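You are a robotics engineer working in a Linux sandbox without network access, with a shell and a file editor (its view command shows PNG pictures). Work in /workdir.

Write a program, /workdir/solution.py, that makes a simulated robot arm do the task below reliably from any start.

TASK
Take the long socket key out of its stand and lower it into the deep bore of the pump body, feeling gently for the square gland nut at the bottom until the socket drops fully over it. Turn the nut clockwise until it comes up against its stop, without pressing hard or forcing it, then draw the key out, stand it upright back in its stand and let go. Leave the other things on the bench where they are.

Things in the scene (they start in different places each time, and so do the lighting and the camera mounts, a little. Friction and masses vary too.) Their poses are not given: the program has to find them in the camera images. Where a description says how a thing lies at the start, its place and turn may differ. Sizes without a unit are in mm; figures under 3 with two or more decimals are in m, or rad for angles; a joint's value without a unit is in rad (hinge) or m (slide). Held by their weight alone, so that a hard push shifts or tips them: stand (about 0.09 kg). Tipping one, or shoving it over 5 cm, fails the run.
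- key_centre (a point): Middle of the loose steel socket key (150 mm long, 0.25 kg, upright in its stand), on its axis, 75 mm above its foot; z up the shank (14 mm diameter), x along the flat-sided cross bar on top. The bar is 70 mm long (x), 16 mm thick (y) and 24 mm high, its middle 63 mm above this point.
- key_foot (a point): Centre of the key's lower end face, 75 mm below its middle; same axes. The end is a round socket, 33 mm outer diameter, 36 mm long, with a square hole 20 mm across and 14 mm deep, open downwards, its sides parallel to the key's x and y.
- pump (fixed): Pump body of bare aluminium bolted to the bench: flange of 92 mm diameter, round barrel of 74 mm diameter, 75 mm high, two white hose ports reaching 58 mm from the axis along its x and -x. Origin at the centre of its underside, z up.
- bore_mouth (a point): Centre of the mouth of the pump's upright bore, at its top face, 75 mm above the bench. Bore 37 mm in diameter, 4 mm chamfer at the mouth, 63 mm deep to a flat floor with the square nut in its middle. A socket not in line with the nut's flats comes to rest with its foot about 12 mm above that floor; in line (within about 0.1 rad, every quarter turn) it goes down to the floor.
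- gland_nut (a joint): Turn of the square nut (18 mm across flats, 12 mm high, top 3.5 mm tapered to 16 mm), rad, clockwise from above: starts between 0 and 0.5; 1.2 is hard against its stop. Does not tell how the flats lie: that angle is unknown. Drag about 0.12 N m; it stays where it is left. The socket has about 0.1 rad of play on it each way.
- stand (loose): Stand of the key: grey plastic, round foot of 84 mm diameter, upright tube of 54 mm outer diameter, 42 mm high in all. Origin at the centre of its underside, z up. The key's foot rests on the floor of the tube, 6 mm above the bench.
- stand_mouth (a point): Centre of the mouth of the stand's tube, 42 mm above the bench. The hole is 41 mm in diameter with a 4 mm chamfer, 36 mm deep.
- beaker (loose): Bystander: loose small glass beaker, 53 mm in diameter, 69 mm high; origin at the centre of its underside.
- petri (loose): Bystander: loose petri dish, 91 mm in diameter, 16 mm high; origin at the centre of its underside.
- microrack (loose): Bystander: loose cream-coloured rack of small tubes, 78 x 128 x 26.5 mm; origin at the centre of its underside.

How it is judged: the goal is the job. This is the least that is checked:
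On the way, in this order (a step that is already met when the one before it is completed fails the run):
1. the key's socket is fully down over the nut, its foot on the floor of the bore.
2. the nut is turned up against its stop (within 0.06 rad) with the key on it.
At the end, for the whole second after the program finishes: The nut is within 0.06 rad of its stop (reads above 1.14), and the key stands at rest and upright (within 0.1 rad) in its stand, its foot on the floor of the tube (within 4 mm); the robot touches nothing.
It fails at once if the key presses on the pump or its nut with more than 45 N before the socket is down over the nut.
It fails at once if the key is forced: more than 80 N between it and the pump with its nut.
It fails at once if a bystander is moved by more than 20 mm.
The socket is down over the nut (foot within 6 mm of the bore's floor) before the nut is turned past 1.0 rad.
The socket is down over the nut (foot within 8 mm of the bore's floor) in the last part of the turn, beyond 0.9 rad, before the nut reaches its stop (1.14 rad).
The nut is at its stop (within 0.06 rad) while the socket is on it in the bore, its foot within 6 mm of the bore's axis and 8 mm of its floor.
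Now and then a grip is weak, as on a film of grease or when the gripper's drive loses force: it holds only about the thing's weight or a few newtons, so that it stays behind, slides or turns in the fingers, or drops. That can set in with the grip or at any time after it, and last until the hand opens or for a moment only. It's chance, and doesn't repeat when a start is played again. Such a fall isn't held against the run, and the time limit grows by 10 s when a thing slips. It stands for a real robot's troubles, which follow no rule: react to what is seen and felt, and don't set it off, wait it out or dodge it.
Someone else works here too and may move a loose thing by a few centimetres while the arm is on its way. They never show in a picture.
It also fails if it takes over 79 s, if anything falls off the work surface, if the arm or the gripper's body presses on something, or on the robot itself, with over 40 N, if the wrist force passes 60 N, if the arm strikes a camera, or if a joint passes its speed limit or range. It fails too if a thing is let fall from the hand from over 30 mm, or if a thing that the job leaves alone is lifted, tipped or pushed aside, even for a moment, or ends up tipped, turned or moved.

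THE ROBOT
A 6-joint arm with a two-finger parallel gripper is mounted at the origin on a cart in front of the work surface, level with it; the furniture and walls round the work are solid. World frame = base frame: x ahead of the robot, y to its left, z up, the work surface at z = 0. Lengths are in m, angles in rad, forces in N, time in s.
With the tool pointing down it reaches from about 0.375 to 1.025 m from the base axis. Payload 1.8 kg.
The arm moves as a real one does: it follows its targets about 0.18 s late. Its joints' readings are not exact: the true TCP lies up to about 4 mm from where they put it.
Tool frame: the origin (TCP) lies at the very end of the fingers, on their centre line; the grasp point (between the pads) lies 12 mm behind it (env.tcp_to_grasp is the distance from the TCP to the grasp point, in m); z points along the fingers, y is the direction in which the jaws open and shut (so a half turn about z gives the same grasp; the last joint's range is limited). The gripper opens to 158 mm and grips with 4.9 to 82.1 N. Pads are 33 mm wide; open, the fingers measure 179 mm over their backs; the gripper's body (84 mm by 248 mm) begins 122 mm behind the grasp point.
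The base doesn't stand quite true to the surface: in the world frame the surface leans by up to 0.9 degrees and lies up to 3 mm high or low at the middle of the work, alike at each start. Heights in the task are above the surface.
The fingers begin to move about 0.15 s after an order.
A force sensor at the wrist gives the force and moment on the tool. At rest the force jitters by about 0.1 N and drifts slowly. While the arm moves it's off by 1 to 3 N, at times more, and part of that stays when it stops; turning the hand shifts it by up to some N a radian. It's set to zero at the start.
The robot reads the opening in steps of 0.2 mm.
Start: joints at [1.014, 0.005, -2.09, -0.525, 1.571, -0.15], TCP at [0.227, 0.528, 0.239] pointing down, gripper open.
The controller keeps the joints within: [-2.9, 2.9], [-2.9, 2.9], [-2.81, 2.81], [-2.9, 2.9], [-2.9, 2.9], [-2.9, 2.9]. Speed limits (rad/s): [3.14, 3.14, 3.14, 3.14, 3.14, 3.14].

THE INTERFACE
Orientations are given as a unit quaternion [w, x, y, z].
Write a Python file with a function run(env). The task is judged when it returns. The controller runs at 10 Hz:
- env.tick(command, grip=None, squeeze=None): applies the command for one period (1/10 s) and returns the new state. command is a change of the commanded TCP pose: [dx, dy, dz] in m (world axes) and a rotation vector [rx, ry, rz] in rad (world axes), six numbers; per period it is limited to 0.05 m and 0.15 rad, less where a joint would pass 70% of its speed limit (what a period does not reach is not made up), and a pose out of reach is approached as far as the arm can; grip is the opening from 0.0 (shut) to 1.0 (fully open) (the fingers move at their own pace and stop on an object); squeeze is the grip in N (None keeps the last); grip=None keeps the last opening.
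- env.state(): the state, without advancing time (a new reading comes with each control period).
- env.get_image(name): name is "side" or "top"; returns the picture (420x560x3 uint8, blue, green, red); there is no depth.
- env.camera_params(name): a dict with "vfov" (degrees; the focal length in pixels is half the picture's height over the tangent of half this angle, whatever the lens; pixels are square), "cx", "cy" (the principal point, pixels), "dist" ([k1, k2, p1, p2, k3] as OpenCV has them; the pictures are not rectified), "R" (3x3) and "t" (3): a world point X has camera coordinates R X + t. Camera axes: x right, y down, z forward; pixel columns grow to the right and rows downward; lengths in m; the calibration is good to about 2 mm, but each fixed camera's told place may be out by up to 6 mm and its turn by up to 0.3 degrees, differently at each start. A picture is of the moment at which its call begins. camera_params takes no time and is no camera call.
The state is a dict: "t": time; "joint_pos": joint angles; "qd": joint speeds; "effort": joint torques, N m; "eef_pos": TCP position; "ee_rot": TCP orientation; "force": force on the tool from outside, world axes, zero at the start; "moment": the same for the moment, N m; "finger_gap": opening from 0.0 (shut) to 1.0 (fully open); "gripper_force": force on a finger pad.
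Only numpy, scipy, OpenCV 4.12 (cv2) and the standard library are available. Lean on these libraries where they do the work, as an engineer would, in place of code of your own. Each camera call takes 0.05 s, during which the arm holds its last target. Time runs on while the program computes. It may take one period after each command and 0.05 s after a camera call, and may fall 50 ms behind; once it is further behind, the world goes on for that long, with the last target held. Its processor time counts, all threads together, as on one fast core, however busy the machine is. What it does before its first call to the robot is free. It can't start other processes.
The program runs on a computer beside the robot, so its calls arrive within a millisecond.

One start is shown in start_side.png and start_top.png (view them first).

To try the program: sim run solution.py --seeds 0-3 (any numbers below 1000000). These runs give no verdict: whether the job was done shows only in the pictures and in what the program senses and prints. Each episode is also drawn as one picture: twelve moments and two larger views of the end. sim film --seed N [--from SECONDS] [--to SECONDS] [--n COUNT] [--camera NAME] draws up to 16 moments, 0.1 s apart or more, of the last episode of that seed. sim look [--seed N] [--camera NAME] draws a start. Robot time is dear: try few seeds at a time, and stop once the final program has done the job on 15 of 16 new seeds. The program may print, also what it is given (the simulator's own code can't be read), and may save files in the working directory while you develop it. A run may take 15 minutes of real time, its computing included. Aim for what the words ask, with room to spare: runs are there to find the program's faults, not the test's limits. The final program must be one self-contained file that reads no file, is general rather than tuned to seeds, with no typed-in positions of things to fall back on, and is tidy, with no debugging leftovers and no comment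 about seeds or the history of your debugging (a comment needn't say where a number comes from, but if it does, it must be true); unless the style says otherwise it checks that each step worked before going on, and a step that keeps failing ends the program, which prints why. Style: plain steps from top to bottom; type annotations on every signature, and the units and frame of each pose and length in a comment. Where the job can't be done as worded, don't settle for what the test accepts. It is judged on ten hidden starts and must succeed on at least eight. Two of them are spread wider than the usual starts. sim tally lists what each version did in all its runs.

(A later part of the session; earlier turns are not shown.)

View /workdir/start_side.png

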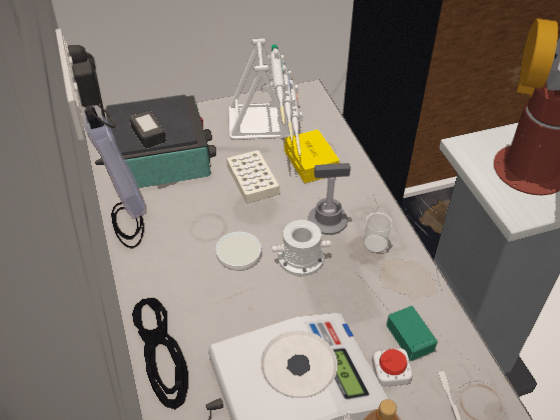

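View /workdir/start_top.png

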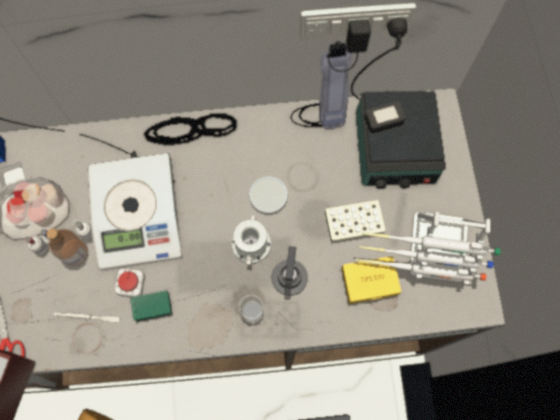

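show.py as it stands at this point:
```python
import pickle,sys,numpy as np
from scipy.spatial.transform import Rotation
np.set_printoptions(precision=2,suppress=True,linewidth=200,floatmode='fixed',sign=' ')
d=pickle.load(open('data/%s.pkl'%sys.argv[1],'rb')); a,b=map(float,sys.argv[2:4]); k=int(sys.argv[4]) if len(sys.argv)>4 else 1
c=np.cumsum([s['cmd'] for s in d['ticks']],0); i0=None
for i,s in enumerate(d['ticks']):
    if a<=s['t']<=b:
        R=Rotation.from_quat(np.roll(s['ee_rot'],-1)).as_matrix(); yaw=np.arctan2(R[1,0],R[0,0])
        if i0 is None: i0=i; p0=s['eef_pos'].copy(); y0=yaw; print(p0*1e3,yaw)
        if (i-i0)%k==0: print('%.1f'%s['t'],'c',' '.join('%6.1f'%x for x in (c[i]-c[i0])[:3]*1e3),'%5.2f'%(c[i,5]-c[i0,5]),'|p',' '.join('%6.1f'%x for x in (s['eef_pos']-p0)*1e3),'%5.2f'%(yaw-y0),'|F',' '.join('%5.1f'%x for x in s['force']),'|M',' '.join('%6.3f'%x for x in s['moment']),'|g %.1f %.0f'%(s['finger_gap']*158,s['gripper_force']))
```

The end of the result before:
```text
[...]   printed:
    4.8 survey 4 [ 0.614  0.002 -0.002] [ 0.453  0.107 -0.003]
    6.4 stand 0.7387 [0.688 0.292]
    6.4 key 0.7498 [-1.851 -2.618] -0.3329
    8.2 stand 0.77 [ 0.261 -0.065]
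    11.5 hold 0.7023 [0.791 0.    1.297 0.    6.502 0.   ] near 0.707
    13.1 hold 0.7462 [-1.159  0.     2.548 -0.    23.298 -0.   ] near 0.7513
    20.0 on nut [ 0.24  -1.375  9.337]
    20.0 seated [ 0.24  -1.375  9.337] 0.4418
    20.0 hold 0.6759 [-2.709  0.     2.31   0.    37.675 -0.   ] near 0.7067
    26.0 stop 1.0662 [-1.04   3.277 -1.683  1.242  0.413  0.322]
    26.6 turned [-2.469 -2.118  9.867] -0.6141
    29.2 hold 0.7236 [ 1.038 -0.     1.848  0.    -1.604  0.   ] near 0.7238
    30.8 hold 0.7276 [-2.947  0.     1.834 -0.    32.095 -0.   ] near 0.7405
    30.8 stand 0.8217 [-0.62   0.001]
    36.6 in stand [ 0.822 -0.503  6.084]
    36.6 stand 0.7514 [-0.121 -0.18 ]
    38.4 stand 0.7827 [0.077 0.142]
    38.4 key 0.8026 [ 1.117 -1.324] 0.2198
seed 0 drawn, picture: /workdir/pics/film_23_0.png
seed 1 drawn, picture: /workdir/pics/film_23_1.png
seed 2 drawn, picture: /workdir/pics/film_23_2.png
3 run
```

```bash
cd /workdir; python3 show.py a_0 16.8 32; python3 show.py a_1 27.8 30.2;  python3 show.py a_2 15 27 2
```

```text
[ 493.72  162.98  144.28] 0.25546256167065184
16.8 c    0.0    0.0    0.0  0.00 |p    0.0    0.0    0.0  0.00 |F   0.8  -0.5  -2.3 |M -0.049 -0.032 -0.018 |g 15.7 70
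16.9 c    0.0    0.0   -0.8  0.00 |p    0.1    0.0   -0.8  0.00 |F   0.5  -0.7  -2.3 |M -0.055 -0.018  0.002 |g 15.7 70
17.0 c    0.0    0.0   -1.6  0.00 |p    0.0    0.0   -1.6  0.00 |F   0.4  -0.8  -1.8 |M -0.053 -0.008 -0.007 |g 15.7 70
17.1 c    0.0    0.0   -2.4  0.00 |p    0.0    0.0   -2.5  0.00 |F   0.6  -0.3  -1.9 |M -0.059 -0.004 -0.003 |g 15.7 70
17.2 c    0.0    0.0   -3.2  0.00 |p   -0.0    0.0   -3.3  0.00 |F   0.4  -0.6  -1.8 |M -0.053  0.012 -0.004 |g 15.7 70
17.3 c    0.0    0.0   -4.0  0.00 |p    0.7    0.1   -3.4 -0.00 |F  -0.8  -1.0   2.1 |M -0.166  0.509 -0.009 |g 15.7 70
17.4 c    0.0    0.0   -4.1  0.03 |p    1.1    0.0   -3.6  0.00 |F  -3.4  -1.8   7.3 |M -0.394  1.450 -0.005 |g 15.7 70
17.5 c   -0.2   -0.0   -4.0  0.06 |p    1.4   -0.0   -3.7  0.01 |F  -4.5  -1.7   9.7 |M -0.522  1.910 -0.041 |g 15.7 70
17.6 c   -0.4   -0.1   -3.8  0.09 |p    1.4   -0.1   -3.7  0.04 |F  -4.1  -1.6   9.6 |M -0.570  1.865 -0.045 |g 15.7 70
17.7 c   -0.6   -0.1   -3.6  0.12 |p    1.5   -0.2   -3.7  0.06 |F  -4.5  -1.9  10.1 |M -0.589  1.743 -0.034 |g 15.7 70
17.8 c   -0.8   -0.2   -3.4  0.15 |p    1.5   -0.3   -3.7  0.09 |F  -3.6  -1.7  10.1 |M -0.607  1.626 -0.041 |g 15.7 70
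17.9 c   -1.0   -0.2   -3.2  0.18 |p    1.5   -0.3   -3.7  0.12 |F  -3.4  -1.8  10.4 |M -0.614  1.495 -0.044 |g 15.7 70
18.0 c   -1.1   -0.3   -3.0  0.21 |p    1.5   -0.4   -3.7  0.15 |F  -3.1  -2.0  10.2 |M -0.620  1.404 -0.029 |g 15.7 70
18.1 c   -1.2   -0.3   -2.8  0.24 |p    1.5   -0.4   -3.7  0.18 |F  -3.4  -2.1  10.1 |M -0.615  1.321 -0.031 |g 15.7 70
18.2 c   -1.4   -0.4   -2.5  0.27 |p    1.5   -0.4   -3.7  0.21 |F  -3.3  -2.4   9.5 |M -0.617  1.258 -0.040 |g 15.7 70
18.3 c   -1.6   -0.5   -2.4  0.30 |p    1.5   -0.4   -3.7  0.24 |F  -2.6  -2.1  10.0 |M -0.601  1.169 -0.030 |g 15.7 70
18.4 c   -1.7   -0.5   -2.1  0.33 |p    1.5   -0.4   -3.7  0.27 |F  -2.6  -1.6   9.9 |M -0.577  1.082 -0.021 |g 15.7 70
18.5 c   -1.8   -0.5   -1.9  0.36 |p    1.4   -0.4   -3.7  0.30 |F  -2.0  -1.5   8.9 |M -0.503  0.893 -0.027 |g 15.7 70
18.6 c   -1.8   -0.6   -1.8  0.39 |p    1.2   -0.3   -3.6  0.33 |F  -1.3  -1.0   6.6 |M -0.408  0.561 -0.015 |g 15.7 70
18.7 c   -1.9   -0.6   -1.7  0.42 |p    1.1   -0.2   -3.6  0.36 |F  -0.7  -1.1   5.5 |M -0.337  0.342 -0.013 |g 15.7 70
18.8 c   -1.9   -0.6   -1.7  0.45 |p    1.0   -0.2   -3.5  0.39 |F  -0.4  -0.5   4.2 |M -0.261  0.218 -0.021 |g 15.7 70
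18.9 c   -1.9   -0.6   -1.7  0.48 |p    0.7   -0.1   -3.5  0.42 |F   0.7  -0.5   2.9 |M -0.166 -0.027 -0.004 |g 15.7 70
19.0 c   -1.9   -0.6   -1.8  0.51 |p    0.4    0.0   -3.4  0.46 |F   0.5  -0.5   1.7 |M -0.051 -0.118 -0.000 |g 15.7 70
19.1 c   -1.9   -0.6   -1.9  0.51 |p   -0.2    0.0   -3.5  0.48 |F   0.7  -0.2   1.7 |M  0.010 -0.222  0.010 |g 15.7 70
19.2 c   -1.9   -0.6   -2.0  0.51 |p   -0.9   -0.1   -3.5  0.50 |F   0.4   0.2   1.7 |M  0.006 -0.217  0.006 |g 15.7 70
19.3 c   -1.9   -0.6   -2.2  0.51 |p   -1.3   -0.2   -3.5  0.51 |F   0.7  -0.1   1.1 |M -0.019 -0.239  0.007 |g 15.7 70
19.4 c   -1.9   -0.6   -2.3  0.51 |p   -1.5   -0.3   -3.5  0.51 |F   0.8   0.0   1.2 |M -0.018 -0.299  0.017 |g 15.7 70
19.5 c   -1.9   -0.6   -2.4  0.51 |p   -1.6   -0.3   -3.5  0.51 |F   0.9  -0.1   1.7 |M -0.026 -0.287  0.008 |g 15.7 70
19.6 c   -1.9   -0.6   -2.6  0.51 |p   -1.6   -0.3   -3.6  0.51 |F   1.0   0.2   1.9 |M -0.015 -0.310  0.005 |g 15.7 70
19.7 c   -1.9   -0.6   -2.7  0.54 |p   -1.6   -0.3   -3.6  0.51 |F   0.8  -0.0   2.2 |M -0.014 -0.315  0.007 |g 15.7 70
19.8 c   -1.9   -0.6   -2.8  0.57 |p   -1.7   -0.3   -3.6  0.53 |F   0.6  -0.2   2.4 |M -0.044 -0.241 -0.005 |g 15.7 70
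19.9 c   -1.9   -0.6   -2.9  0.60 |p   -1.8   -0.4   -3.6  0.55 |F   0.2  -0.3   3.5 |M -0.107 -0.073 -0.009 |g 15.7 70
20.0 c   -1.9   -0.6   -2.9  0.63 |p   -1.8   -0.5   -3.7  0.58 |F  -0.2  -0.3   4.3 |M -0.154  0.023 -0.007 |g 15.7 70
20.1 c   -1.9   -0.6   -3.0  0.66 |p   -1.9   -0.5   -3.7  0.61 |F  -0.0  -0.8   4.5 |M -0.202  0.069 -0.017 |g 15.7 70
20.2 c   -1.9   -0.6   -3.0  0.69 |p   -1.9   -0.6   -3.7  0.64 |F  -0.4  -0.6   4.6 |M -0.208  0.089 -0.001 |g 15.7 70
20.3 c   -1.9   -0.6   -3.0  0.72 |p   -1.9   -0.7   -3.8  0.67 |F   0.1  -0.7   4.6 |M -0.226  0.028  0.003 |g 15.7 70
20.4 c   -1.9   -0.6   -3.0  0.75 |p   -2.0   -0.8   -3.8  0.70 |F   0.4  -0.3   4.5 |M -0.255 -0.062 -0.010 |g 15.7 70
20.5 c   -1.9   -0.6   -3.0  0.78 |p   -2.0   -0.9   -3.9  0.73 |F   0.5  -0.6   4.2 |M -0.276 -0.140 -0.013 |g 15.7 70
20.6 c   -1.9   -0.6   -3.0  0.81 |p   -2.1   -1.0   -4.0  0.76 |F   1.0  -1.0   3.0 |M -0.304 -0.280 -0.016 |g 15.7 70
20.7 c   -1.9   -0.6   -3.1  0.84 |p   -2.4   -1.3   -4.5  0.79 |F   2.5  -1.0  -1.9 |M -0.297 -1.209  0.005 |g 15.7 70
20.8 c   -1.8   -0.6   -3.8  0.84 |p   -2.4   -1.3   -4.6  0.82 |F   3.3  -0.6  -1.0 |M -0.274 -1.278  0.009 |g 15.7 70
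20.9 c   -1.8   -0.6   -4.5  0.84 |p   -2.4   -1.4   -5.1  0.83 |F   3.2  -1.0  -1.2 |M -0.285 -1.360  0.012 |g 15.7 70
21.0 c   -1.7   -0.6   -5.2  0.84 |p   -2.1   -1.4   -5.6  0.84 |F   2.6  -0.9  -0.4 |M -0.347 -1.087  0.012 |g 15.7 70
21.1 c   -1.7   -0.6   -5.9  0.84 |p   -2.0   -1.3   -6.3  0.84 |F   2.8  -0.6  -0.3 |M -0.327 -1.145 -0.002 |g 15.7 70
21.2 c   -1.6   -0.6   -6.6  0.84 |p   -1.8   -1.3   -7.0  0.84 |F   3.4  -0.7  -1.0 |M -0.299 -1.250  0.013 |g 15.7 70
21.3 c   -1.6   -0.6   -7.3  0.84 |p   -1.8   -1.3   -7.8  0.84 |F   3.4  -0.6  -1.4 |M -0.267 -1.358  0.020 |g 15.7 70
21.4 c   -1.5   -0.6   -8.0  0.84 |p   -1.8   -1.3   -8.5  0.84 |F   3.2  -0.6  -1.5 |M -0.279 -1.334  0.014 |g 15.7 70
21.5 c   -1.4   -0.6   -8.7  0.84 |p   -1.7   -1.1   -9.2  0.84 |F   3.0  -0.9  -1.6 |M -0.436 -1.287  0.021 |g 15.7 70
21.6 c   -1.4   -0.6   -9.4  0.84 |p   -1.7   -1.0   -9.9  0.84 |F   3.2  -1.0  -1.9 |M -0.538 -1.262  0.011 |g 15.7 70
21.7 c   -1.3   -0.6  -10.1  0.84 |p   -1.7   -1.0  -10.6  0.84 |F   3.1  -1.4  -1.8 |M -0.597 -1.224  0.012 |g 15.7 70
21.8 c   -1.2   -0.6  -10.8  0.84 |p   -1.6   -0.9  -11.3  0.84 |F   3.3  -1.5  -1.5 |M -0.654 -1.183  0.022 |g 15.7 70
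21.9 c   -1.1   -0.7  -11.5  0.84 |p   -1.5   -0.8  -12.0  0.84 |F   3.0  -1.5  -1.4 |M -0.682 -1.156  0.021 |g 15.7 70
22.0 c   -1.1   -0.7  -12.2  0.84 |p   -1.4   -0.7  -12.6  0.84 |F   2.8  -1.7  -1.5 |M -0.689 -1.141  0.019 |g 15.7 70
22.1 c   -1.0   -0.7  -12.9  0.84 |p   -1.3   -0.6  -13.3  0.84 |F   3.0  -1.6  -1.7 |M -0.675 -1.144  0.023 |g 15.7 70
22.2 c   -1.0   -0.7  -13.6  0.84 |p   -1.3   -0.5  -14.0  0.84 |F   2.7  -1.6  -1.6 |M -0.648 -1.129  0.019 |g 15.7 70
22.3 c   -0.9   -0.7  -14.3  0.84 |p   -1.2   -0.4  -14.6  0.84 |F   3.0  -1.4  -1.7 |M -0.631 -1.123  0.014 |g 15.7 70
22.4 c   -0.9   -0.8  -15.0  0.84 |p   -0.9   -0.4  -15.1  0.84 |F   1.9  -1.6   0.2 |M -0.699 -0.717  0.003 |g 15.7 70
22.5 c   -0.9   -0.8  -15.7  0.84 |p   -0.4   -0.1  -15.2  0.84 |F   0.3  -2.0   4.7 |M -0.695 -0.118  0.004 |g 15.7 70
22.7 c   -0.9   -0.8  -15.5  0.81 |p    0.4    0.1  -15.2  0.84 |F  -3.4  -2.7  12.4 |M -0.881  1.202  0.013 |g 15.7 70
22.8 c   -1.0   -0.9  -15.1  0.78 |p    0.5    0.1  -15.2  0.83 |F  -3.0  -2.4  12.1 |M -0.900  1.173  0.061 |g 15.7 70
22.9 c   -1.2   -0.9  -14.6  0.75 |p    0.5   -0.1  -15.2  0.80 |F  -3.3  -2.5  12.1 |M -0.974  1.108  0.059 |g 15.7 70
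23.0 c   -1.3   -1.0  -14.2  0.72 |p    0.5   -0.3  -15.2  0.78 |F  -3.1  -3.4  12.0 |M -1.087  1.066  0.070 |g 15.7 70
23.1 c   -1.5   -1.1  -13.7  0.69 |p    0.6   -0.5  -15.2  0.75 |F  -2.8  -3.2  11.8 |M -1.190  1.022  0.074 |g 15.7 70
23.2 c   -1.6   -1.2  -13.3  0.66 |p    0.6   -0.6  -15.2  0.72 |F  -3.4  -3.7  12.5 |M -1.294  1.174  0.066 |g 15.7 70
23.3 c   -1.8   -1.3  -12.8  0.63 |p    0.6   -0.6  -15.2  0.69 |F  -3.3  -3.7  12.9 |M -1.346  1.309  0.147 |g 15.7 70
23.4 c   -1.9   -1.5  -12.3  0.60 |p    0.3   -0.6  -15.2  0.66 |F  -2.7  -3.3   9.5 |M -1.249  0.961  0.137 |g 15.7 70
23.5 c   -2.1   -1.6  -12.0  0.57 |p   -0.1   -0.7  -15.2  0.63 |F  -0.4  -2.9   5.6 |M -1.124  0.322  0.142 |g 15.7 70
23.6 c   -2.1   -1.6  -11.8  0.54 |p   -0.5   -0.7  -15.1  0.60 |F   1.1  -2.6   2.0 |M -0.981 -0.403  0.142 |g 15.7 70
23.7 c   -2.1   -1.7  -11.7  0.51 |p   -1.4   -0.6  -15.1  0.57 |F   5.1  -1.6  -3.8 |M -0.662 -1.874  0.123 |g 15.7 70
23.8 c   -1.9   -1.7  -11.8  0.48 |p   -1.7   -0.6  -14.6  0.54 |F   6.3  -1.7  -4.9 |M -0.638 -2.224  0.120 |g 15.7 70
23.9 c   -1.6   -1.8  -11.9  0.45 |p   -1.8   -0.6  -14.4  0.51 |F   6.3  -1.7  -4.7 |M -0.639 -2.121  0.122 |g 15.7 70
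24.0 c   -1.4   -1.8  -12.0  0.42 |p   -1.8   -0.6  -14.4  0.48 |F   5.4  -1.5  -4.8 |M -0.660 -2.095  0.122 |g 15.7 70
24.1 c   -1.2   -1.8  -12.1  0.39 |p   -1.8   -0.6  -14.4  0.45 |F   5.6  -1.7  -4.2 |M -0.649 -2.030  0.118 |g 15.7 70
24.2 c   -1.0   -1.9  -12.2  0.36 |p   -1.8   -0.6  -14.4  0.42 |F   6.1  -1.9  -4.1 |M -0.672 -1.989  0.116 |g 15.7 70
24.3 c   -0.7   -1.9  -12.3  0.33 |p   -1.8   -0.6  -14.4  0.39 |F   5.3  -2.3  -3.5 |M -0.668 -1.921  0.109 |g 15.7 70
24.4 c   -0.5   -2.0  -12.4  0.30 |p   -1.8   -0.6  -14.4  0.36 |F   4.7  -2.2  -3.6 |M -0.672 -1.859  0.127 |g 15.7 70
24.5 c   -0.4   -2.1  -12.5  0.27 |p   -1.8   -0.6  -14.4  0.33 |F   4.9  -1.9  -3.3 |M -0.709 -1.812  0.124 |g 15.7 70
24.6 c   -0.2   -2.1  -12.6  0.24 |p   -1.8   -0.5  -14.4  0.30 |F   4.8  -1.7  -3.4 |M -0.729 -1.762  0.128 |g 15.7 70
24.7 c   -0.0   -2.2  -12.7  0.21 |p   -1.8   -0.5  -14.4  0.27 |F   4.2  -2.5  -3.2 |M -0.771 -1.701  0.118 |g 15.7 70
24.8 c    0.1   -2.2  -12.8  0.20 |p   -1.8   -0.7  -14.4  0.24 |F   4.9  -2.0  -2.8 |M -0.695 -1.547  0.111 |g 15.7 70
24.9 c    0.3   -2.3  -12.9  0.19 |p   -1.7   -0.9  -14.4  0.21 |F   4.4  -1.3  -2.6 |M -0.530 -1.544  0.113 |g 15.7 70
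25.0 c    0.4   -2.3  -13.0  0.17 |p   -1.2   -1.1  -14.5  0.20 |F   2.7  -1.7  -0.5 |M -0.484 -0.863  0.116 |g 15.7 70
25.1 c    0.5   -2.3  -13.1  0.16 |p   -0.9   -1.2  -14.6  0.18 |F   1.5  -1.6   0.9 |M -0.430 -0.425  0.111 |g 15.7 70
25.2 c    0.5   -2.3  -13.1  0.15 |p   -0.8   -1.3  -14.9  0.17 |F   1.3  -1.6   0.8 |M -0.363 -0.318  0.114 |g 15.7 70
25.3 c    0.5   -2.3  -13.1  0.14 |p   -0.7   -1.3  -15.1  0.16 |F   0.6  -1.0   0.7 |M -0.324 -0.216  0.121 |g 15.7 70
25.4 c    0.5   -2.3  -13.1  0.13 |p   -0.6   -1.4  -15.2  0.15 |F   0.8  -0.9   0.6 |M -0.308 -0.114  0.115 |g 15.7 70
25.5 c    0.5   -2.3  -13.1  0.11 |p   -0.6   -1.4  -15.2  0.14 |F   0.5  -0.8   0.6 |M -0.150 -0.052  0.122 |g 15.7 70
25.6 c    0.5   -2.3  -13.1  0.10 |p   -0.5   -1.5  -15.2  0.12 |F   0.2  -0.3   0.4 |M -0.051  0.001  0.126 |g 15.7 70
25.7 c    0.5   -2.3  -13.1  0.09 |p   -0.5   -1.5  -15.2  0.11 |F   0.2   0.0   0.7 |M  0.064  0.053  0.124 |g 15.7 70
25.8 c    0.5   -2.3  -13.1  0.08 |p   -0.5   -1.6  -15.2  0.10 |F   0.1   0.1   0.4 |M  0.148  0.101  0.127 |g 15.7 70
25.9 c    0.5   -2.3  -13.1  0.07 |p   -0.5   -1.6  -15.2  0.09 |F   0.2   0.2   0.2 |M  0.245  0.130  0.121 |g 15.7 70
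26.0 c    0.5   -2.3  -13.2  0.05 |p   -0.5   -1.7  -15.2  0.08 |F  -0.1   0.4   0.5 |M  0.346  0.185  0.112 |g 15.7 70
26.1 c    0.5   -2.3  -13.2  0.04 |p   -0.5   -1.7  -15.2  0.06 |F   0.1   0.6  -0.2 |M  0.406  0.219  0.127 |g 15.7 70
26.2 c    0.5   -2.3  -13.2  0.03 |p   -0.5   -1.8  -15.2  0.05 |F  -0.5   0.8   0.1 |M  0.489  0.250  0.116 |g 15.7 70
26.3 c    0.4   -2.3  -13.2  0.02 |p   -0.5   -1.8  -15.2  0.04 |F  -0.3   0.9  -0.2 |M  0.572  0.295  0.127 |g 15.7 70
26.4 c    0.4   -2.3  -13.3  0.01 |p   -0.5   -1.8  -15.2  0.03 |F  -0.3   1.0   0.0 |M  0.638  0.321  0.114 |g 15.7 70
26.5 c    0.4   -2.3  -13.3 -0.01 |p   -0.5   -1.9  -15.2  0.02 |F  -0.4   1.6   0.1 |M  0.699  0.350  0.122 |g 15.7 70
26.6 c    0.4   -2.2  -13.3 -0.02 |p   -0.5   -1.9  -15.2  0.00 |F  -0.7   1.7  -0.2 |M  0.742  0.418  0.127 |g 15.7 70
26.7 c    0.4   -2.2  -13.4 -0.03 |p   -0.4   -1.9  -15.2 -0.01 |F  -1.5   1.4  -0.0 |M  0.752  0.677  0.127 |g 15.7 70
26.8 c    0.3   -2.1  -13.4 -0.04 |p   -0.2   -1.9  -15.2 -0.02 |F  -2.9   1.3   2.3 |M  0.732  1.127  0.135 |g 15.7 70
26.9 c    0.2   -2.1  -13.4 -0.05 |p   -0.2   -1.9  -15.2 -0.03 |F  -3.1   1.7   2.4 |M  0.757  1.284  0.130 |g 15.7 70
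27.0 c    0.0   -2.0  -13.3 -0.07 |p   -0.2   -1.9  -15.2 -0.05 |F  -3.2   1.5   2.6 |M  0.795  1.353  0.132 |g 15.7 70
27.1 c   -0.1   -1.9  -13.2 -0.08 |p   -0.2   -1.9  -15.2 -0.06 |F  -3.1   1.5   2.3 |M  0.820  1.422  0.133 |g 15.7 70
27.2 c   -0.3   -1.8  -13.2 -0.09 |p   -0.2   -1.9  -15.2 -0.07 |F  -3.3   2.0   2.5 |M  0.866  1.459  0.127 |g 15.7 70
27.3 c   -0.4   -1.7  -13.1 -0.10 |p   -0.2   -1.9  -15.2 -0.08 |F  -3.3   2.1   2.5 |M  0.883  1.487  0.141 |g 15.7 70
27.4 c   -0.6   -1.6  -13.0 -0.11 |p   -0.2   -1.9  -15.2 -0.09 |F  -3.5   2.0   2.8 |M  0.914  1.509  0.120 |g 15.7 70
27.5 c   -0.8   -1.5  -12.9 -0.13 |p   -0.2   -1.9  -15.2 -0.11 |F  -3.4   2.1   2.8 |M  0.945  1.549  0.131 |g 15.7 70
27.6 c   -0.9   -1.4  -12.9 -0.14 |p   -0.2   -1.9  -15.2 -0.12 |F  -3.9   2.2   2.9 |M  0.971  1.587  0.131 |g 15.7 70
27.7 c   -1.1   -1.2  -12.8 -0.15 |p   -0.2   -1.9  -15.2 -0.13 |F  -3.9   2.0   2.9 |M  0.972  1.600  0.129 |g 15.7 70
27.8 c   -1.3   -1.1  -12.7 -0.16 |p   -0.5   -1.9  -15.2 -0.14 |F  -2.3   2.5  -1.6 |M  1.108  1.008  0.132 |g 15.7 70
27.9 c   -1.4   -1.0  -12.8 -0.17 |p   -0.7   -1.9  -15.1 -0.16 |F  -1.2   2.4  -5.5 |M  1.210  0.578  0.136 |g 15.7 70
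28.0 c   -1.5   -0.9  -12.9 -0.19 |p   -0.7   -1.9  -14.7 -0.17 |F  -1.4   2.6  -4.9 |M  1.188  0.836  0.123 |g 15.7 70
28.1 c   -1.6   -0.8  -13.0 -0.20 |p   -0.9   -2.0  -14.5 -0.18 |F  -0.8   3.1  -5.5 |M  1.261  0.591  0.123 |g 15.7 70
28.2 c   -1.6   -0.7  -13.1 -0.21 |p   -0.9   -2.0  -14.4 -0.19 |F  -1.0   2.8  -5.4 |M  1.279  0.534  0.125 |g 15.7 70
28.3 c   -1.7   -0.5  -13.2 -0.22 |p   -1.1   -1.8  -14.4 -0.20 |F  -0.5   2.9  -4.8 |M  1.223  0.392  0.126 |g 15.7 70
28.4 c   -1.7   -0.4  -13.3 -0.23 |p   -1.2   -1.7  -14.4 -0.21 |F  -0.3   2.2  -4.7 |M  1.094  0.300  0.123 |g 15.7 70
28.5 c   -1.7   -0.3  -13.4 -0.25 |p   -1.3   -1.5  -14.4 -0.23 |F   0.0   1.7  -4.7 |M  0.971  0.287  0.124 |g 15.7 70
28.6 c   -1.7   -0.3  -13.5 -0.26 |p   -1.3   -1.3  -14.4 -0.24 |F  -0.3   1.7  -4.1 |M  0.856  0.360  0.122 |g 15.7 70
28.7 c   -1.8   -0.2  -13.6 -0.27 |p   -1.3   -1.2  -14.4 -0.25 |F  -0.6   1.7  -3.8 |M  0.804  0.385  0.122 |g 15.7 70
28.8 c   -1.8   -0.2  -13.7 -0.28 |p   -1.4   -1.2  -14.4 -0.26 |F  -0.6   1.4  -3.9 |M  0.748  0.419  0.115 |g 15.7 70
28.9 c   -1.8   -0.1  -13.8 -0.29 |p   -1.4   -1.1  -14.4 -0.27 |F  -0.4   1.3  -3.2 |M  0.716  0.458  0.117 |g 15.7 70
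29.0 c   -1.8   -0.1  -13.9 -0.31 |p   -1.4   -1.0  -14.4 -0.29 |F  -0.6   0.9  -3.3 |M  0.586  0.491  0.128 |g 15.7 70
29.1 c   -1.9   -0.1  -14.0 -0.32 |p   -1.4   -0.9  -14.4 -0.30 |F  -0.5   0.3  -2.9 |M  0.465  0.542  0.119 |g 15.7 70
29.2 c   -1.9   -0.1  -14.1 -0.33 |p   -1.4   -0.9  -14.4 -0.31 |F  -0.9  -0.0  -3.0 |M  0.349  0.570  0.118 |g 15.7 70
29.3 c   -1.9   -0.1  -14.2 -0.34 |p   -1.4   -0.8  -14.4 -0.32 |F  -0.9   0.2  -2.5 |M  0.264  0.614  0.118 |g 15.7 70
29.4 c   -1.9   -0.1  -14.3 -0.35 |p   -1.4   -0.7  -14.4 -0.33 |F  -1.0  -0.2  -2.5 |M  0.169  0.669  0.117 |g 15.7 70
29.5 c   -1.9   -0.1  -14.4 -0.37 |p   -1.2   -0.6  -14.5 -0.35 |F  -2.4  -0.1   0.1 |M  0.039  1.088  0.129 |g 15.7 70
29.6 c   -2.0   -0.1  -14.4 -0.38 |p   -1.2   -0.5  -14.8 -0.36 |F  -2.2  -0.6   0.4 |M -0.047  1.120  0.125 |g 15.7 70
29.7 c   -2.1   -0.1  -14.4 -0.39 |p   -1.2   -0.5  -15.1 -0.37 |F  -1.7  -0.6   0.7 |M -0.074  1.020  0.114 |g 15.7 70
29.8 c   -2.1   -0.1  -14.4 -0.40 |p   -1.2   -0.4  -15.1 -0.38 |F  -2.2  -1.1   2.3 |M -0.155  1.111  0.120 |g 15.7 70
29.9 c   -2.2   -0.1  -14.4 -0.41 |p   -1.2   -0.4  -15.1 -0.39 |F  -2.1  -1.1   3.0 |M -0.234  1.111  0.137 |g 15.7 70
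30.0 c   -2.3   -0.1  -14.3 -0.43 |p   -1.3   -0.4  -15.2 -0.41 |F  -2.1  -1.7   3.7 |M -0.276  1.067  0.128 |g 15.7 70
30.1 c   -2.3   -0.1  -14.2 -0.44 |p   -1.3   -0.3  -15.2 -0.42 |F  -2.0  -1.6   4.6 |M -0.310  1.033  0.131 |g 15.7 70
30.2 c   -2.4   -0.1  -14.0 -0.45 |p   -1.3   -0.3  -15.2 -0.43 |F  -1.8  -1.7   4.5 |M -0.329  1.020  0.126 |g 15.7 70
30.3 c   -2.5   -0.2  -13.9 -0.46 |p   -1.4   -0.3  -15.2 -0.44 |F  -1.6  -1.9   5.0 |M -0.379  0.991  0.258 |g 15.7 70
30.4 c   -2.5   -0.2  -13.7 -0.47 |p   -1.4   -0.3  -15.2 -0.45 |F  -1.5  -2.1   5.3 |M -0.404  0.976  0.327 |g 15.7 70
30.5 c   -2.6   -0.2  -13.5 -0.47 |p   -1.4   -0.3  -15.2 -0.46 |F  -1.8  -2.1   5.5 |M -0.412  0.990  0.431 |g 15.7 70
30.6 c   -2.6   -0.3  -13.3 -0.47 |p   -1.4   -0.2  -15.2 -0.47 |F  -1.9  -2.0   5.4 |M -0.398  1.002  0.473 |g 15.7 70
30.7 c   -2.7   -0.3  -13.2 -0.47 |p   -1.4   -0.2  -15.2 -0.47 |F  -2.0  -1.8   5.6 |M -0.394  1.015  0.470 |g 15.7 70
30.8 c   -2.8   -0.3  -13.0 -0.45 |p   -1.4   -0.2  -15.2 -0.47 |F  -1.8  -1.9   5.6 |M -0.397  1.005  0.476 |g 15.7 70
30.9 c   -2.9   -0.4  -12.8 -0.42 |p   -1.4   -0.3  -15.2 -0.46 |F  -2.1  -2.2   5.8 |M -0.384  1.012  0.249 |g 15.7 70
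31.0 c   -2.9   -0.4  -12.6 -0.40 |p   -1.4   -0.3  -15.2 -0.44 |F  -1.7  -2.0   4.9 |M -0.386  0.949  0.115 |g 15.7 70
31.1 c   -3.0   -0.5  -12.2 -0.40 |p   -1.4   -0.3  -15.2 -0.42 |F  -1.7  -1.8   5.3 |M -0.374  0.907  0.037 |g 15.7 70
31.2 c   -3.1   -0.5  -11.4 -0.40 |p   -1.4   -0.3  -15.2 -0.41 |F  -0.7  -1.4   3.6 |M -0.327  0.726 -0.001 |g 15.7 70
31.3 c   -3.1   -0.5  -10.2 -0.40 |p   -2.3   -0.5  -15.0 -0.40 |F   2.7  -1.0  -2.9 |M -0.125 -0.899  0.007 |g 15.7 70
31.4 c   -3.0   -0.5   -8.6 -0.40 |p   -2.6   -0.5  -13.6 -0.40 |F   3.7  -1.0  -2.4 |M -0.115 -1.211  0.020 |g 15.7 70
31.5 c   -2.9   -0.5   -6.6 -0.40 |p   -3.1   -0.7  -12.0 -0.40 |F   5.4  -0.8  -2.7 |M -0.048 -1.799  0.034 |g 15.7 70
31.6 c   -2.7   -0.5   -4.2 -0.40 |p   -3.6   -0.8  -10.3 -0.40 |F   6.5  -0.6  -3.3 |M  0.007 -2.454  0.042 |g 15.7 70
31.7 c   -2.5   -0.5   -1.4 -0.40 |p   -3.6   -0.8   -8.2 -0.40 |F   6.3  -0.5  -2.9 |M -0.030 -2.240  0.030 |g 15.7 70
31.8 c   -2.2   -0.5    1.8 -0.40 |p   -3.7   -0.9   -5.9 -0.40 |F   4.8  -1.0  -1.4 |M -0.196 -1.615  0.020 |g 15.7 70
31.9 c   -2.1   -0.5    5.4 -0.40 |p   -4.1   -0.9   -3.5 -0.40 |F   5.1  -1.3  -3.6 |M -0.124 -1.709  0.002 |g 15.7 70
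[ 532.60  171.84  129.80] 0.25463314306155027
27.9 c    0.0    0.0    0.0  0.00 |p    0.0    0.0    0.0  0.00 |F  -2.3  -4.6   1.0 |M -1.807  0.771  0.127 |g 15.7 70
28.0 c   -0.1   -0.2    0.0 -0.01 |p    0.1   -0.1   -0.0 -0.01 |F  -2.6  -4.4   1.5 |M -1.742  0.870  0.136 |g 15.7 70
28.1 c   -0.2   -0.4    0.0 -0.02 |p    0.1   -0.2   -0.0 -0.02 |F  -2.7  -4.3   1.3 |M -1.691  0.906  0.123 |g 15.7 70
28.2 c   -0.3   -0.5    0.1 -0.04 |p    0.1   -0.4   -0.0 -0.04 |F  -2.3  -3.7   0.4 |M -1.542  0.834  0.137 |g 15.7 70
28.3 c   -0.3   -0.7    0.1 -0.05 |p   -0.3   -0.7    0.0 -0.05 |F  -0.9  -3.4  -1.8 |M -1.256  0.181  0.129 |g 15.7 70
28.4 c   -0.3   -0.8   -0.0 -0.06 |p   -0.5   -0.9    0.1 -0.06 |F   0.2  -2.9  -3.7 |M -1.074 -0.097  0.123 |g 15.7 70
28.5 c   -0.3   -0.8   -0.1 -0.07 |p   -0.6   -1.1    0.1 -0.07 |F   0.4  -2.6  -4.4 |M -0.941 -0.304  0.118 |g 15.7 70
28.6 c   -0.3   -0.9   -0.2 -0.08 |p   -0.7   -1.2    0.1 -0.09 |F   0.5  -2.4  -4.9 |M -0.859 -0.370  0.122 |g 15.7 70
28.7 c   -0.3   -1.0   -0.3 -0.10 |p   -0.7   -1.3    0.2 -0.10 |F   0.5  -2.1  -5.0 |M -0.801 -0.342  0.125 |g 15.7 70
28.8 c   -0.2   -1.0   -0.4 -0.11 |p   -0.7   -1.4    0.2 -0.11 |F   0.3  -1.6  -4.7 |M -0.650 -0.268  0.122 |g 15.7 70
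28.9 c   -0.2   -1.0   -0.5 -0.12 |p   -0.6   -1.5    0.2 -0.12 |F   0.0  -1.2  -4.3 |M -0.516 -0.173  0.137 |g 15.7 70
29.0 c   -0.2   -1.0   -0.6 -0.13 |p   -0.6   -1.6    0.2 -0.13 |F  -0.0  -1.0  -4.4 |M -0.393 -0.110  0.128 |g 15.7 70
29.1 c   -0.2   -1.0   -0.7 -0.14 |p   -0.6   -1.6    0.2 -0.15 |F  -0.3  -0.6  -4.2 |M -0.304  0.014  0.227 |g 15.7 70
29.2 c   -0.2   -1.0   -0.8 -0.16 |p   -0.6   -1.7    0.2 -0.16 |F  -0.7  -0.2  -3.7 |M -0.219  0.165  0.311 |g 15.7 70
29.3 c   -0.2   -1.0   -0.9 -0.16 |p   -0.5   -1.8    0.2 -0.17 |F  -1.3  -0.3  -3.4 |M -0.155  0.264  0.393 |g 15.7 70
29.4 c   -0.2   -1.0   -1.0 -0.16 |p   -0.5   -1.8    0.2 -0.17 |F  -1.4  -0.2  -3.1 |M -0.069  0.360  0.417 |g 15.7 70
29.5 c   -0.2   -1.0   -1.1 -0.16 |p   -0.5   -1.9    0.2 -0.18 |F  -1.6   0.0  -2.8 |M  0.002  0.435  0.462 |g 15.7 70
29.6 c   -0.2   -1.0   -1.2 -0.13 |p   -0.5   -1.9    0.2 -0.18 |F  -1.7   0.3  -2.8 |M  0.072  0.506  0.470 |g 15.7 70
29.7 c   -0.2   -1.0   -1.3 -0.11 |p   -0.4   -2.0    0.2 -0.17 |F  -1.7   0.5  -2.9 |M  0.166  0.583  0.226 |g 15.7 70
29.8 c   -0.2   -1.0   -1.4 -0.08 |p   -0.4   -2.0    0.2 -0.15 |F  -2.3   0.6  -3.0 |M  0.263  0.630  0.112 |g 15.7 70
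29.9 c   -0.3   -1.0   -1.0 -0.08 |p   -0.3   -2.1    0.2 -0.13 |F  -1.9   1.0  -2.6 |M  0.335  0.687  0.037 |g 15.7 70
30.0 c   -0.3   -1.0   -0.2 -0.08 |p   -0.3   -2.1    0.3 -0.11 |F  -1.9   1.2  -2.8 |M  0.396  0.679  0.026 |g 15.7 70
30.1 c   -0.3   -1.0    1.0 -0.08 |p   -0.2   -2.2    0.3 -0.11 |F  -2.1   1.1  -2.5 |M  0.461  0.654  0.015 |g 15.7 70
30.2 c   -0.3   -1.0    2.6 -0.08 |p   -0.2   -2.2    0.3 -0.11 |F  -2.3   1.3  -2.8 |M  0.493  0.636  0.017 |g 15.7 70
[ 613.68    1.56  189.33] 0.44166576196278506
15.0 c    0.0    0.0    0.0  0.00 |p    0.0    0.0    0.0  0.00 |F  -0.4  -0.4  -2.8 |M -0.016  0.011 -0.008 |g 15.5 70
15.2 c    0.0    0.0   -1.6  0.00 |p   -0.0   -0.0   -1.6 -0.00 |F  -0.1  -0.3  -2.7 |M -0.034 -0.007 -0.007 |g 15.5 70
15.4 c    0.0    0.0   -3.2  0.00 |p   -0.0   -0.0   -3.3 -0.00 |F   0.1  -0.2  -2.6 |M -0.032  0.003 -0.011 |g 15.5 70
15.6 c    0.0    0.0   -4.8  0.00 |p   -0.0   -0.0   -4.9 -0.00 |F  -0.1  -0.3  -2.5 |M -0.031 -0.006 -0.017 |g 15.5 70
15.8 c    0.0    0.0   -8.1  0.00 |p    0.0   -0.0   -6.5  0.00 |F  -0.2  -0.1  -2.5 |M -0.036  0.014 -0.013 |g 15.5 70
16.0 c    0.0    0.0  -13.1  0.00 |p   -0.0   -0.1  -10.3 -0.00 |F  -0.1  -0.6  -2.4 |M -0.090  0.028  0.003 |g 15.5 70
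16.2 c    0.0    0.0  -18.1  0.00 |p   -0.1   -0.1  -15.3 -0.00 |F  -0.1  -0.8  -2.6 |M -0.088  0.006 -0.005 |g 15.5 70
16.4 c    0.0    0.0  -23.1  0.00 |p   -0.0   -0.1  -20.2 -0.00 |F   0.1  -0.4  -2.8 |M -0.077  0.023  0.005 |g 15.5 70
16.6 c    0.0    0.0  -28.1  0.00 |p    0.0   -0.2  -25.1 -0.00 |F  -0.3  -0.4  -2.8 |M -0.159  0.001 -0.009 |g 15.5 70
16.8 c    0.0    0.0  -33.1  0.00 |p   -0.0   -0.2  -30.2 -0.00 |F  -0.5  -0.8  -2.6 |M -0.136  0.006 -0.003 |g 15.5 70
17.0 c    0.0    0.0  -38.1  0.00 |p   -0.0   -0.2  -35.2 -0.00 |F   0.2  -0.7  -2.9 |M -0.185  0.037  0.005 |g 15.5 70
17.2 c    0.0    0.0  -43.1  0.00 |p   -0.0   -0.1  -40.2 -0.00 |F  -0.3  -0.6  -2.7 |M -0.229  0.066  0.001 |g 15.5 70
17.4 c    0.0    0.0  -46.4  0.00 |p   -0.0   -0.1  -45.2 -0.00 |F  -0.3  -0.8  -3.0 |M -0.237  0.052  0.001 |g 15.5 70
17.6 c    0.0    0.0  -48.0  0.00 |p    0.0   -0.0  -47.9 -0.00 |F  -0.2  -1.1  -2.5 |M -0.237  0.081 -0.001 |g 15.5 70
17.8 c    0.0    0.0  -49.6  0.00 |p    0.0   -0.0  -49.6 -0.00 |F  -0.2  -0.8  -2.6 |M -0.249  0.074 -0.008 |g 15.5 70
18.0 c    0.0    0.0  -51.2  0.00 |p    0.0   -0.0  -51.2 -0.00 |F  -0.4  -1.2  -2.4 |M -0.244  0.069 -0.001 |g 15.5 70
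18.2 c    0.0    0.0  -52.8  0.00 |p   -0.0    0.0  -52.8 -0.00 |F  -0.0  -0.9  -2.4 |M -0.245  0.069  0.003 |g 15.5 70
18.4 c    0.0    0.0  -54.4  0.00 |p   -0.0    0.0  -54.5 -0.00 |F  -0.5  -0.7  -2.3 |M -0.232  0.063  0.001 |g 15.5 70
18.6 c    0.0    0.0  -56.0  0.00 |p    0.3   -0.1  -55.8 -0.00 |F   0.0  -1.0  -2.3 |M -0.310 -0.052 -0.001 |g 15.5 70
18.8 c    0.0    0.0  -57.6  0.00 |p    0.2   -0.4  -57.4 -0.00 |F   0.1  -1.2  -2.0 |M -0.482 -0.027  0.014 |g 15.5 70
19.0 c    0.0    0.0  -59.2  0.00 |p   -0.0   -0.6  -59.2 -0.00 |F   0.0  -1.9  -2.6 |M -0.680 -0.130  0.012 |g 15.5 70
19.2 c    0.0   -0.0  -60.8  0.00 |p    0.0   -0.6  -60.8 -0.00 |F   0.1  -2.2  -2.1 |M -0.794 -0.092  0.020 |g 15.5 70
19.4 c    0.0   -0.1  -62.4  0.00 |p    0.0   -0.5  -62.4 -0.00 |F   0.2  -2.5  -2.5 |M -0.884 -0.094  0.016 |g 15.5 70
19.6 c    0.0   -0.2  -64.0  0.00 |p    0.0   -0.5  -64.0 -0.00 |F  -0.1  -2.8  -2.3 |M -0.946 -0.077  0.022 |g 15.5 70
19.8 c    0.0   -0.3  -65.6  0.00 |p    0.0   -0.5  -65.6 -0.00 |F   0.1  -2.8  -2.0 |M -1.002 -0.057  0.027 |g 15.5 70
20.0 c    0.0   -0.4  -67.2  0.00 |p    0.7   -0.7  -66.2  0.00 |F  -3.7  -2.6   5.6 |M -0.922  1.326  0.031 |g 15.5 70
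20.3 c   -0.5   -0.6  -66.5 -0.06 |p    1.3   -0.9  -66.2 -0.01 |F  -7.4  -2.8  13.0 |M -0.818  2.718  0.105 |g 15.7 70
20.5 c   -1.2   -0.8  -65.4 -0.12 |p    1.1   -1.1  -66.2 -0.06 |F  -8.0  -2.9  13.8 |M -0.920  2.792  0.165 |g 15.5 70
20.7 c   -1.9   -1.0  -64.3 -0.18 |p    1.1   -1.1  -66.2 -0.12 |F  -7.6  -2.7  15.6 |M -0.925  2.803  0.151 |g 15.5 70
20.9 c   -2.6   -1.3  -63.2 -0.24 |p    0.2   -0.9  -66.2 -0.18 |F  -4.2  -3.1   8.4 |M -1.051  1.450  0.141 |g 15.5 70
21.1 c   -2.8   -1.5  -62.7 -0.30 |p   -0.7   -0.6  -66.2 -0.24 |F  -0.7  -3.7   1.3 |M -1.251  0.218  0.133 |g 15.5 70
21.3 c   -2.8   -1.7  -62.7 -0.36 |p   -2.2   -0.7  -65.7 -0.31 |F   4.2  -3.2  -6.7 |M -1.289 -1.698  0.124 |g 15.5 70
21.5 c   -2.4   -1.9  -62.9 -0.42 |p   -2.2   -0.9  -65.2 -0.37 |F   3.7  -3.1  -5.6 |M -1.161 -1.434  0.112 |g 15.5 70
21.7 c   -2.1   -2.1  -63.1 -0.48 |p   -2.4   -1.1  -65.2 -0.43 |F   3.8  -3.1  -5.7 |M -1.080 -1.614  0.118 |g 15.5 70
21.9 c   -1.7   -2.4  -63.3 -0.54 |p   -2.4   -1.2  -65.2 -0.49 |F   3.9  -2.8  -5.3 |M -1.006 -1.490  0.116 |g 15.5 70
22.1 c   -1.4   -2.6  -63.5 -0.60 |p   -2.5   -1.3  -65.2 -0.55 |F   3.9  -2.5  -4.4 |M -0.919 -1.521  0.116 |g 15.5 70
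22.3 c   -1.0   -2.8  -63.7 -0.64 |p   -2.5   -1.4  -65.2 -0.61 |F   3.4  -2.4  -4.2 |M -0.809 -1.393  0.121 |g 15.5 70
22.5 c   -0.8   -2.9  -63.9 -0.67 |p   -2.3   -1.6  -65.1 -0.64 |F   2.4  -1.7  -6.5 |M -0.529 -1.009  0.108 |g 15.5 70
22.7 c   -0.7   -3.0  -64.1 -0.69 |p   -1.6   -1.8  -65.0 -0.67 |F  -0.6  -0.6  -1.8 |M -0.188  0.071  0.113 |g 15.5 70
22.9 c   -0.7   -3.0  -64.3 -0.71 |p   -1.2   -2.0  -65.3 -0.69 |F  -1.8  -0.2   1.1 |M  0.058  0.614  0.128 |g 15.5 70
23.1 c   -0.7   -3.0  -64.2 -0.74 |p   -1.3   -2.0  -65.9 -0.72 |F  -1.6   0.2   1.3 |M  0.202  0.398  0.123 |g 15.5 70
23.3 c   -0.7   -3.0  -64.1 -0.76 |p   -1.3   -2.1  -66.0 -0.74 |F  -1.3   0.8   0.8 |M  0.347  0.381  0.123 |g 15.5 70
23.5 c   -0.7   -3.0  -64.1 -0.79 |p   -1.3   -2.2  -66.0 -0.76 |F  -2.2   1.1   0.8 |M  0.518  0.630  0.126 |g 15.5 70
23.7 c   -0.8   -2.9  -64.0 -0.81 |p   -1.2   -2.2  -66.0 -0.79 |F  -2.6   1.4   0.7 |M  0.672  0.844  0.121 |g 15.5 70
23.9 c   -0.9   -2.8  -64.0 -0.83 |p   -1.2   -2.2  -66.0 -0.81 |F  -3.0   1.6   0.6 |M  0.788  1.005  0.128 |g 15.5 70
24.1 c   -1.2   -2.6  -63.9 -0.86 |p   -1.2   -2.3  -66.0 -0.84 |F  -2.7   2.2   0.7 |M  0.880  1.094  0.125 |g 15.5 70
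24.3 c   -1.3   -2.4  -63.9 -0.88 |p   -1.2   -2.3  -66.0 -0.86 |F  -3.4   2.3   0.7 |M  0.958  1.194  0.136 |g 15.5 70
24.5 c   -1.6   -2.2  -63.9 -0.91 |p   -1.2   -2.3  -66.0 -0.89 |F  -3.6   2.1   0.5 |M  1.017  1.259  0.125 |g 15.5 70
24.7 c   -1.8   -2.0  -63.8 -0.93 |p   -1.2   -2.3  -66.0 -0.91 |F  -3.7   2.3   0.2 |M  1.076  1.300  0.126 |g 15.5 70
24.9 c   -2.1   -1.8  -63.9 -0.95 |p   -1.6   -2.2  -66.0 -0.93 |F  -1.5   2.5  -3.6 |M  1.016  0.480  0.125 |g 15.7 70
25.1 c   -2.2   -1.6  -64.1 -0.98 |p   -2.0   -2.1  -65.9 -0.96 |F   0.2   2.6  -6.4 |M  0.968 -0.120  0.118 |g 15.7 70
25.3 c   -2.1   -1.5  -64.3 -1.00 |p   -2.1   -2.1  -65.8 -0.98 |F   0.0   2.4  -7.0 |M  1.018 -0.178  0.117 |g 15.7 70
25.5 c   -2.1   -1.3  -64.5 -1.03 |p   -2.2   -2.1  -65.8 -1.01 |F  -0.2   2.5  -5.9 |M  1.067 -0.075  0.120 |g 15.7 70
25.7 c   -2.1   -1.1  -64.7 -1.05 |p   -2.2   -2.1  -65.8 -1.03 |F  -0.6   2.7  -5.8 |M  1.126  0.057  0.130 |g 15.7 70
25.9 c   -2.1   -0.9  -64.9 -1.07 |p   -2.1   -2.1  -65.8 -1.05 |F  -0.5   2.8  -5.3 |M  1.179  0.257  0.239 |g 15.7 70
26.1 c   -2.2   -0.7  -65.1 -1.09 |p   -2.1   -1.8  -65.7 -1.08 |F  -1.6   2.3  -4.7 |M  1.060  0.437  0.408 |g 15.7 70
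26.3 c   -2.3   -0.6  -65.3 -1.09 |p   -2.1   -1.5  -65.7 -1.08 |F  -1.9   1.8  -4.5 |M  0.854  0.519  0.442 |g 15.7 70
26.5 c   -2.4   -0.4  -65.5 -1.04 |p   -2.1   -1.4  -65.7 -1.08 |F  -1.7   1.4  -4.4 |M  0.754  0.545  0.209 |g 15.5 70
26.7 c   -2.4   -0.4  -65.2 -1.01 |p   -2.0   -1.5  -65.6 -1.03 |F  -2.3   1.3  -3.6 |M  0.689  0.655  0.029 |g 15.5 70
26.9 c   -2.5   -0.3  -63.2 -1.01 |p   -1.9   -1.3  -65.5 -1.01 |F  -2.2   0.8  -3.1 |M  0.428  0.639  0.011 |g 15.5 70
```

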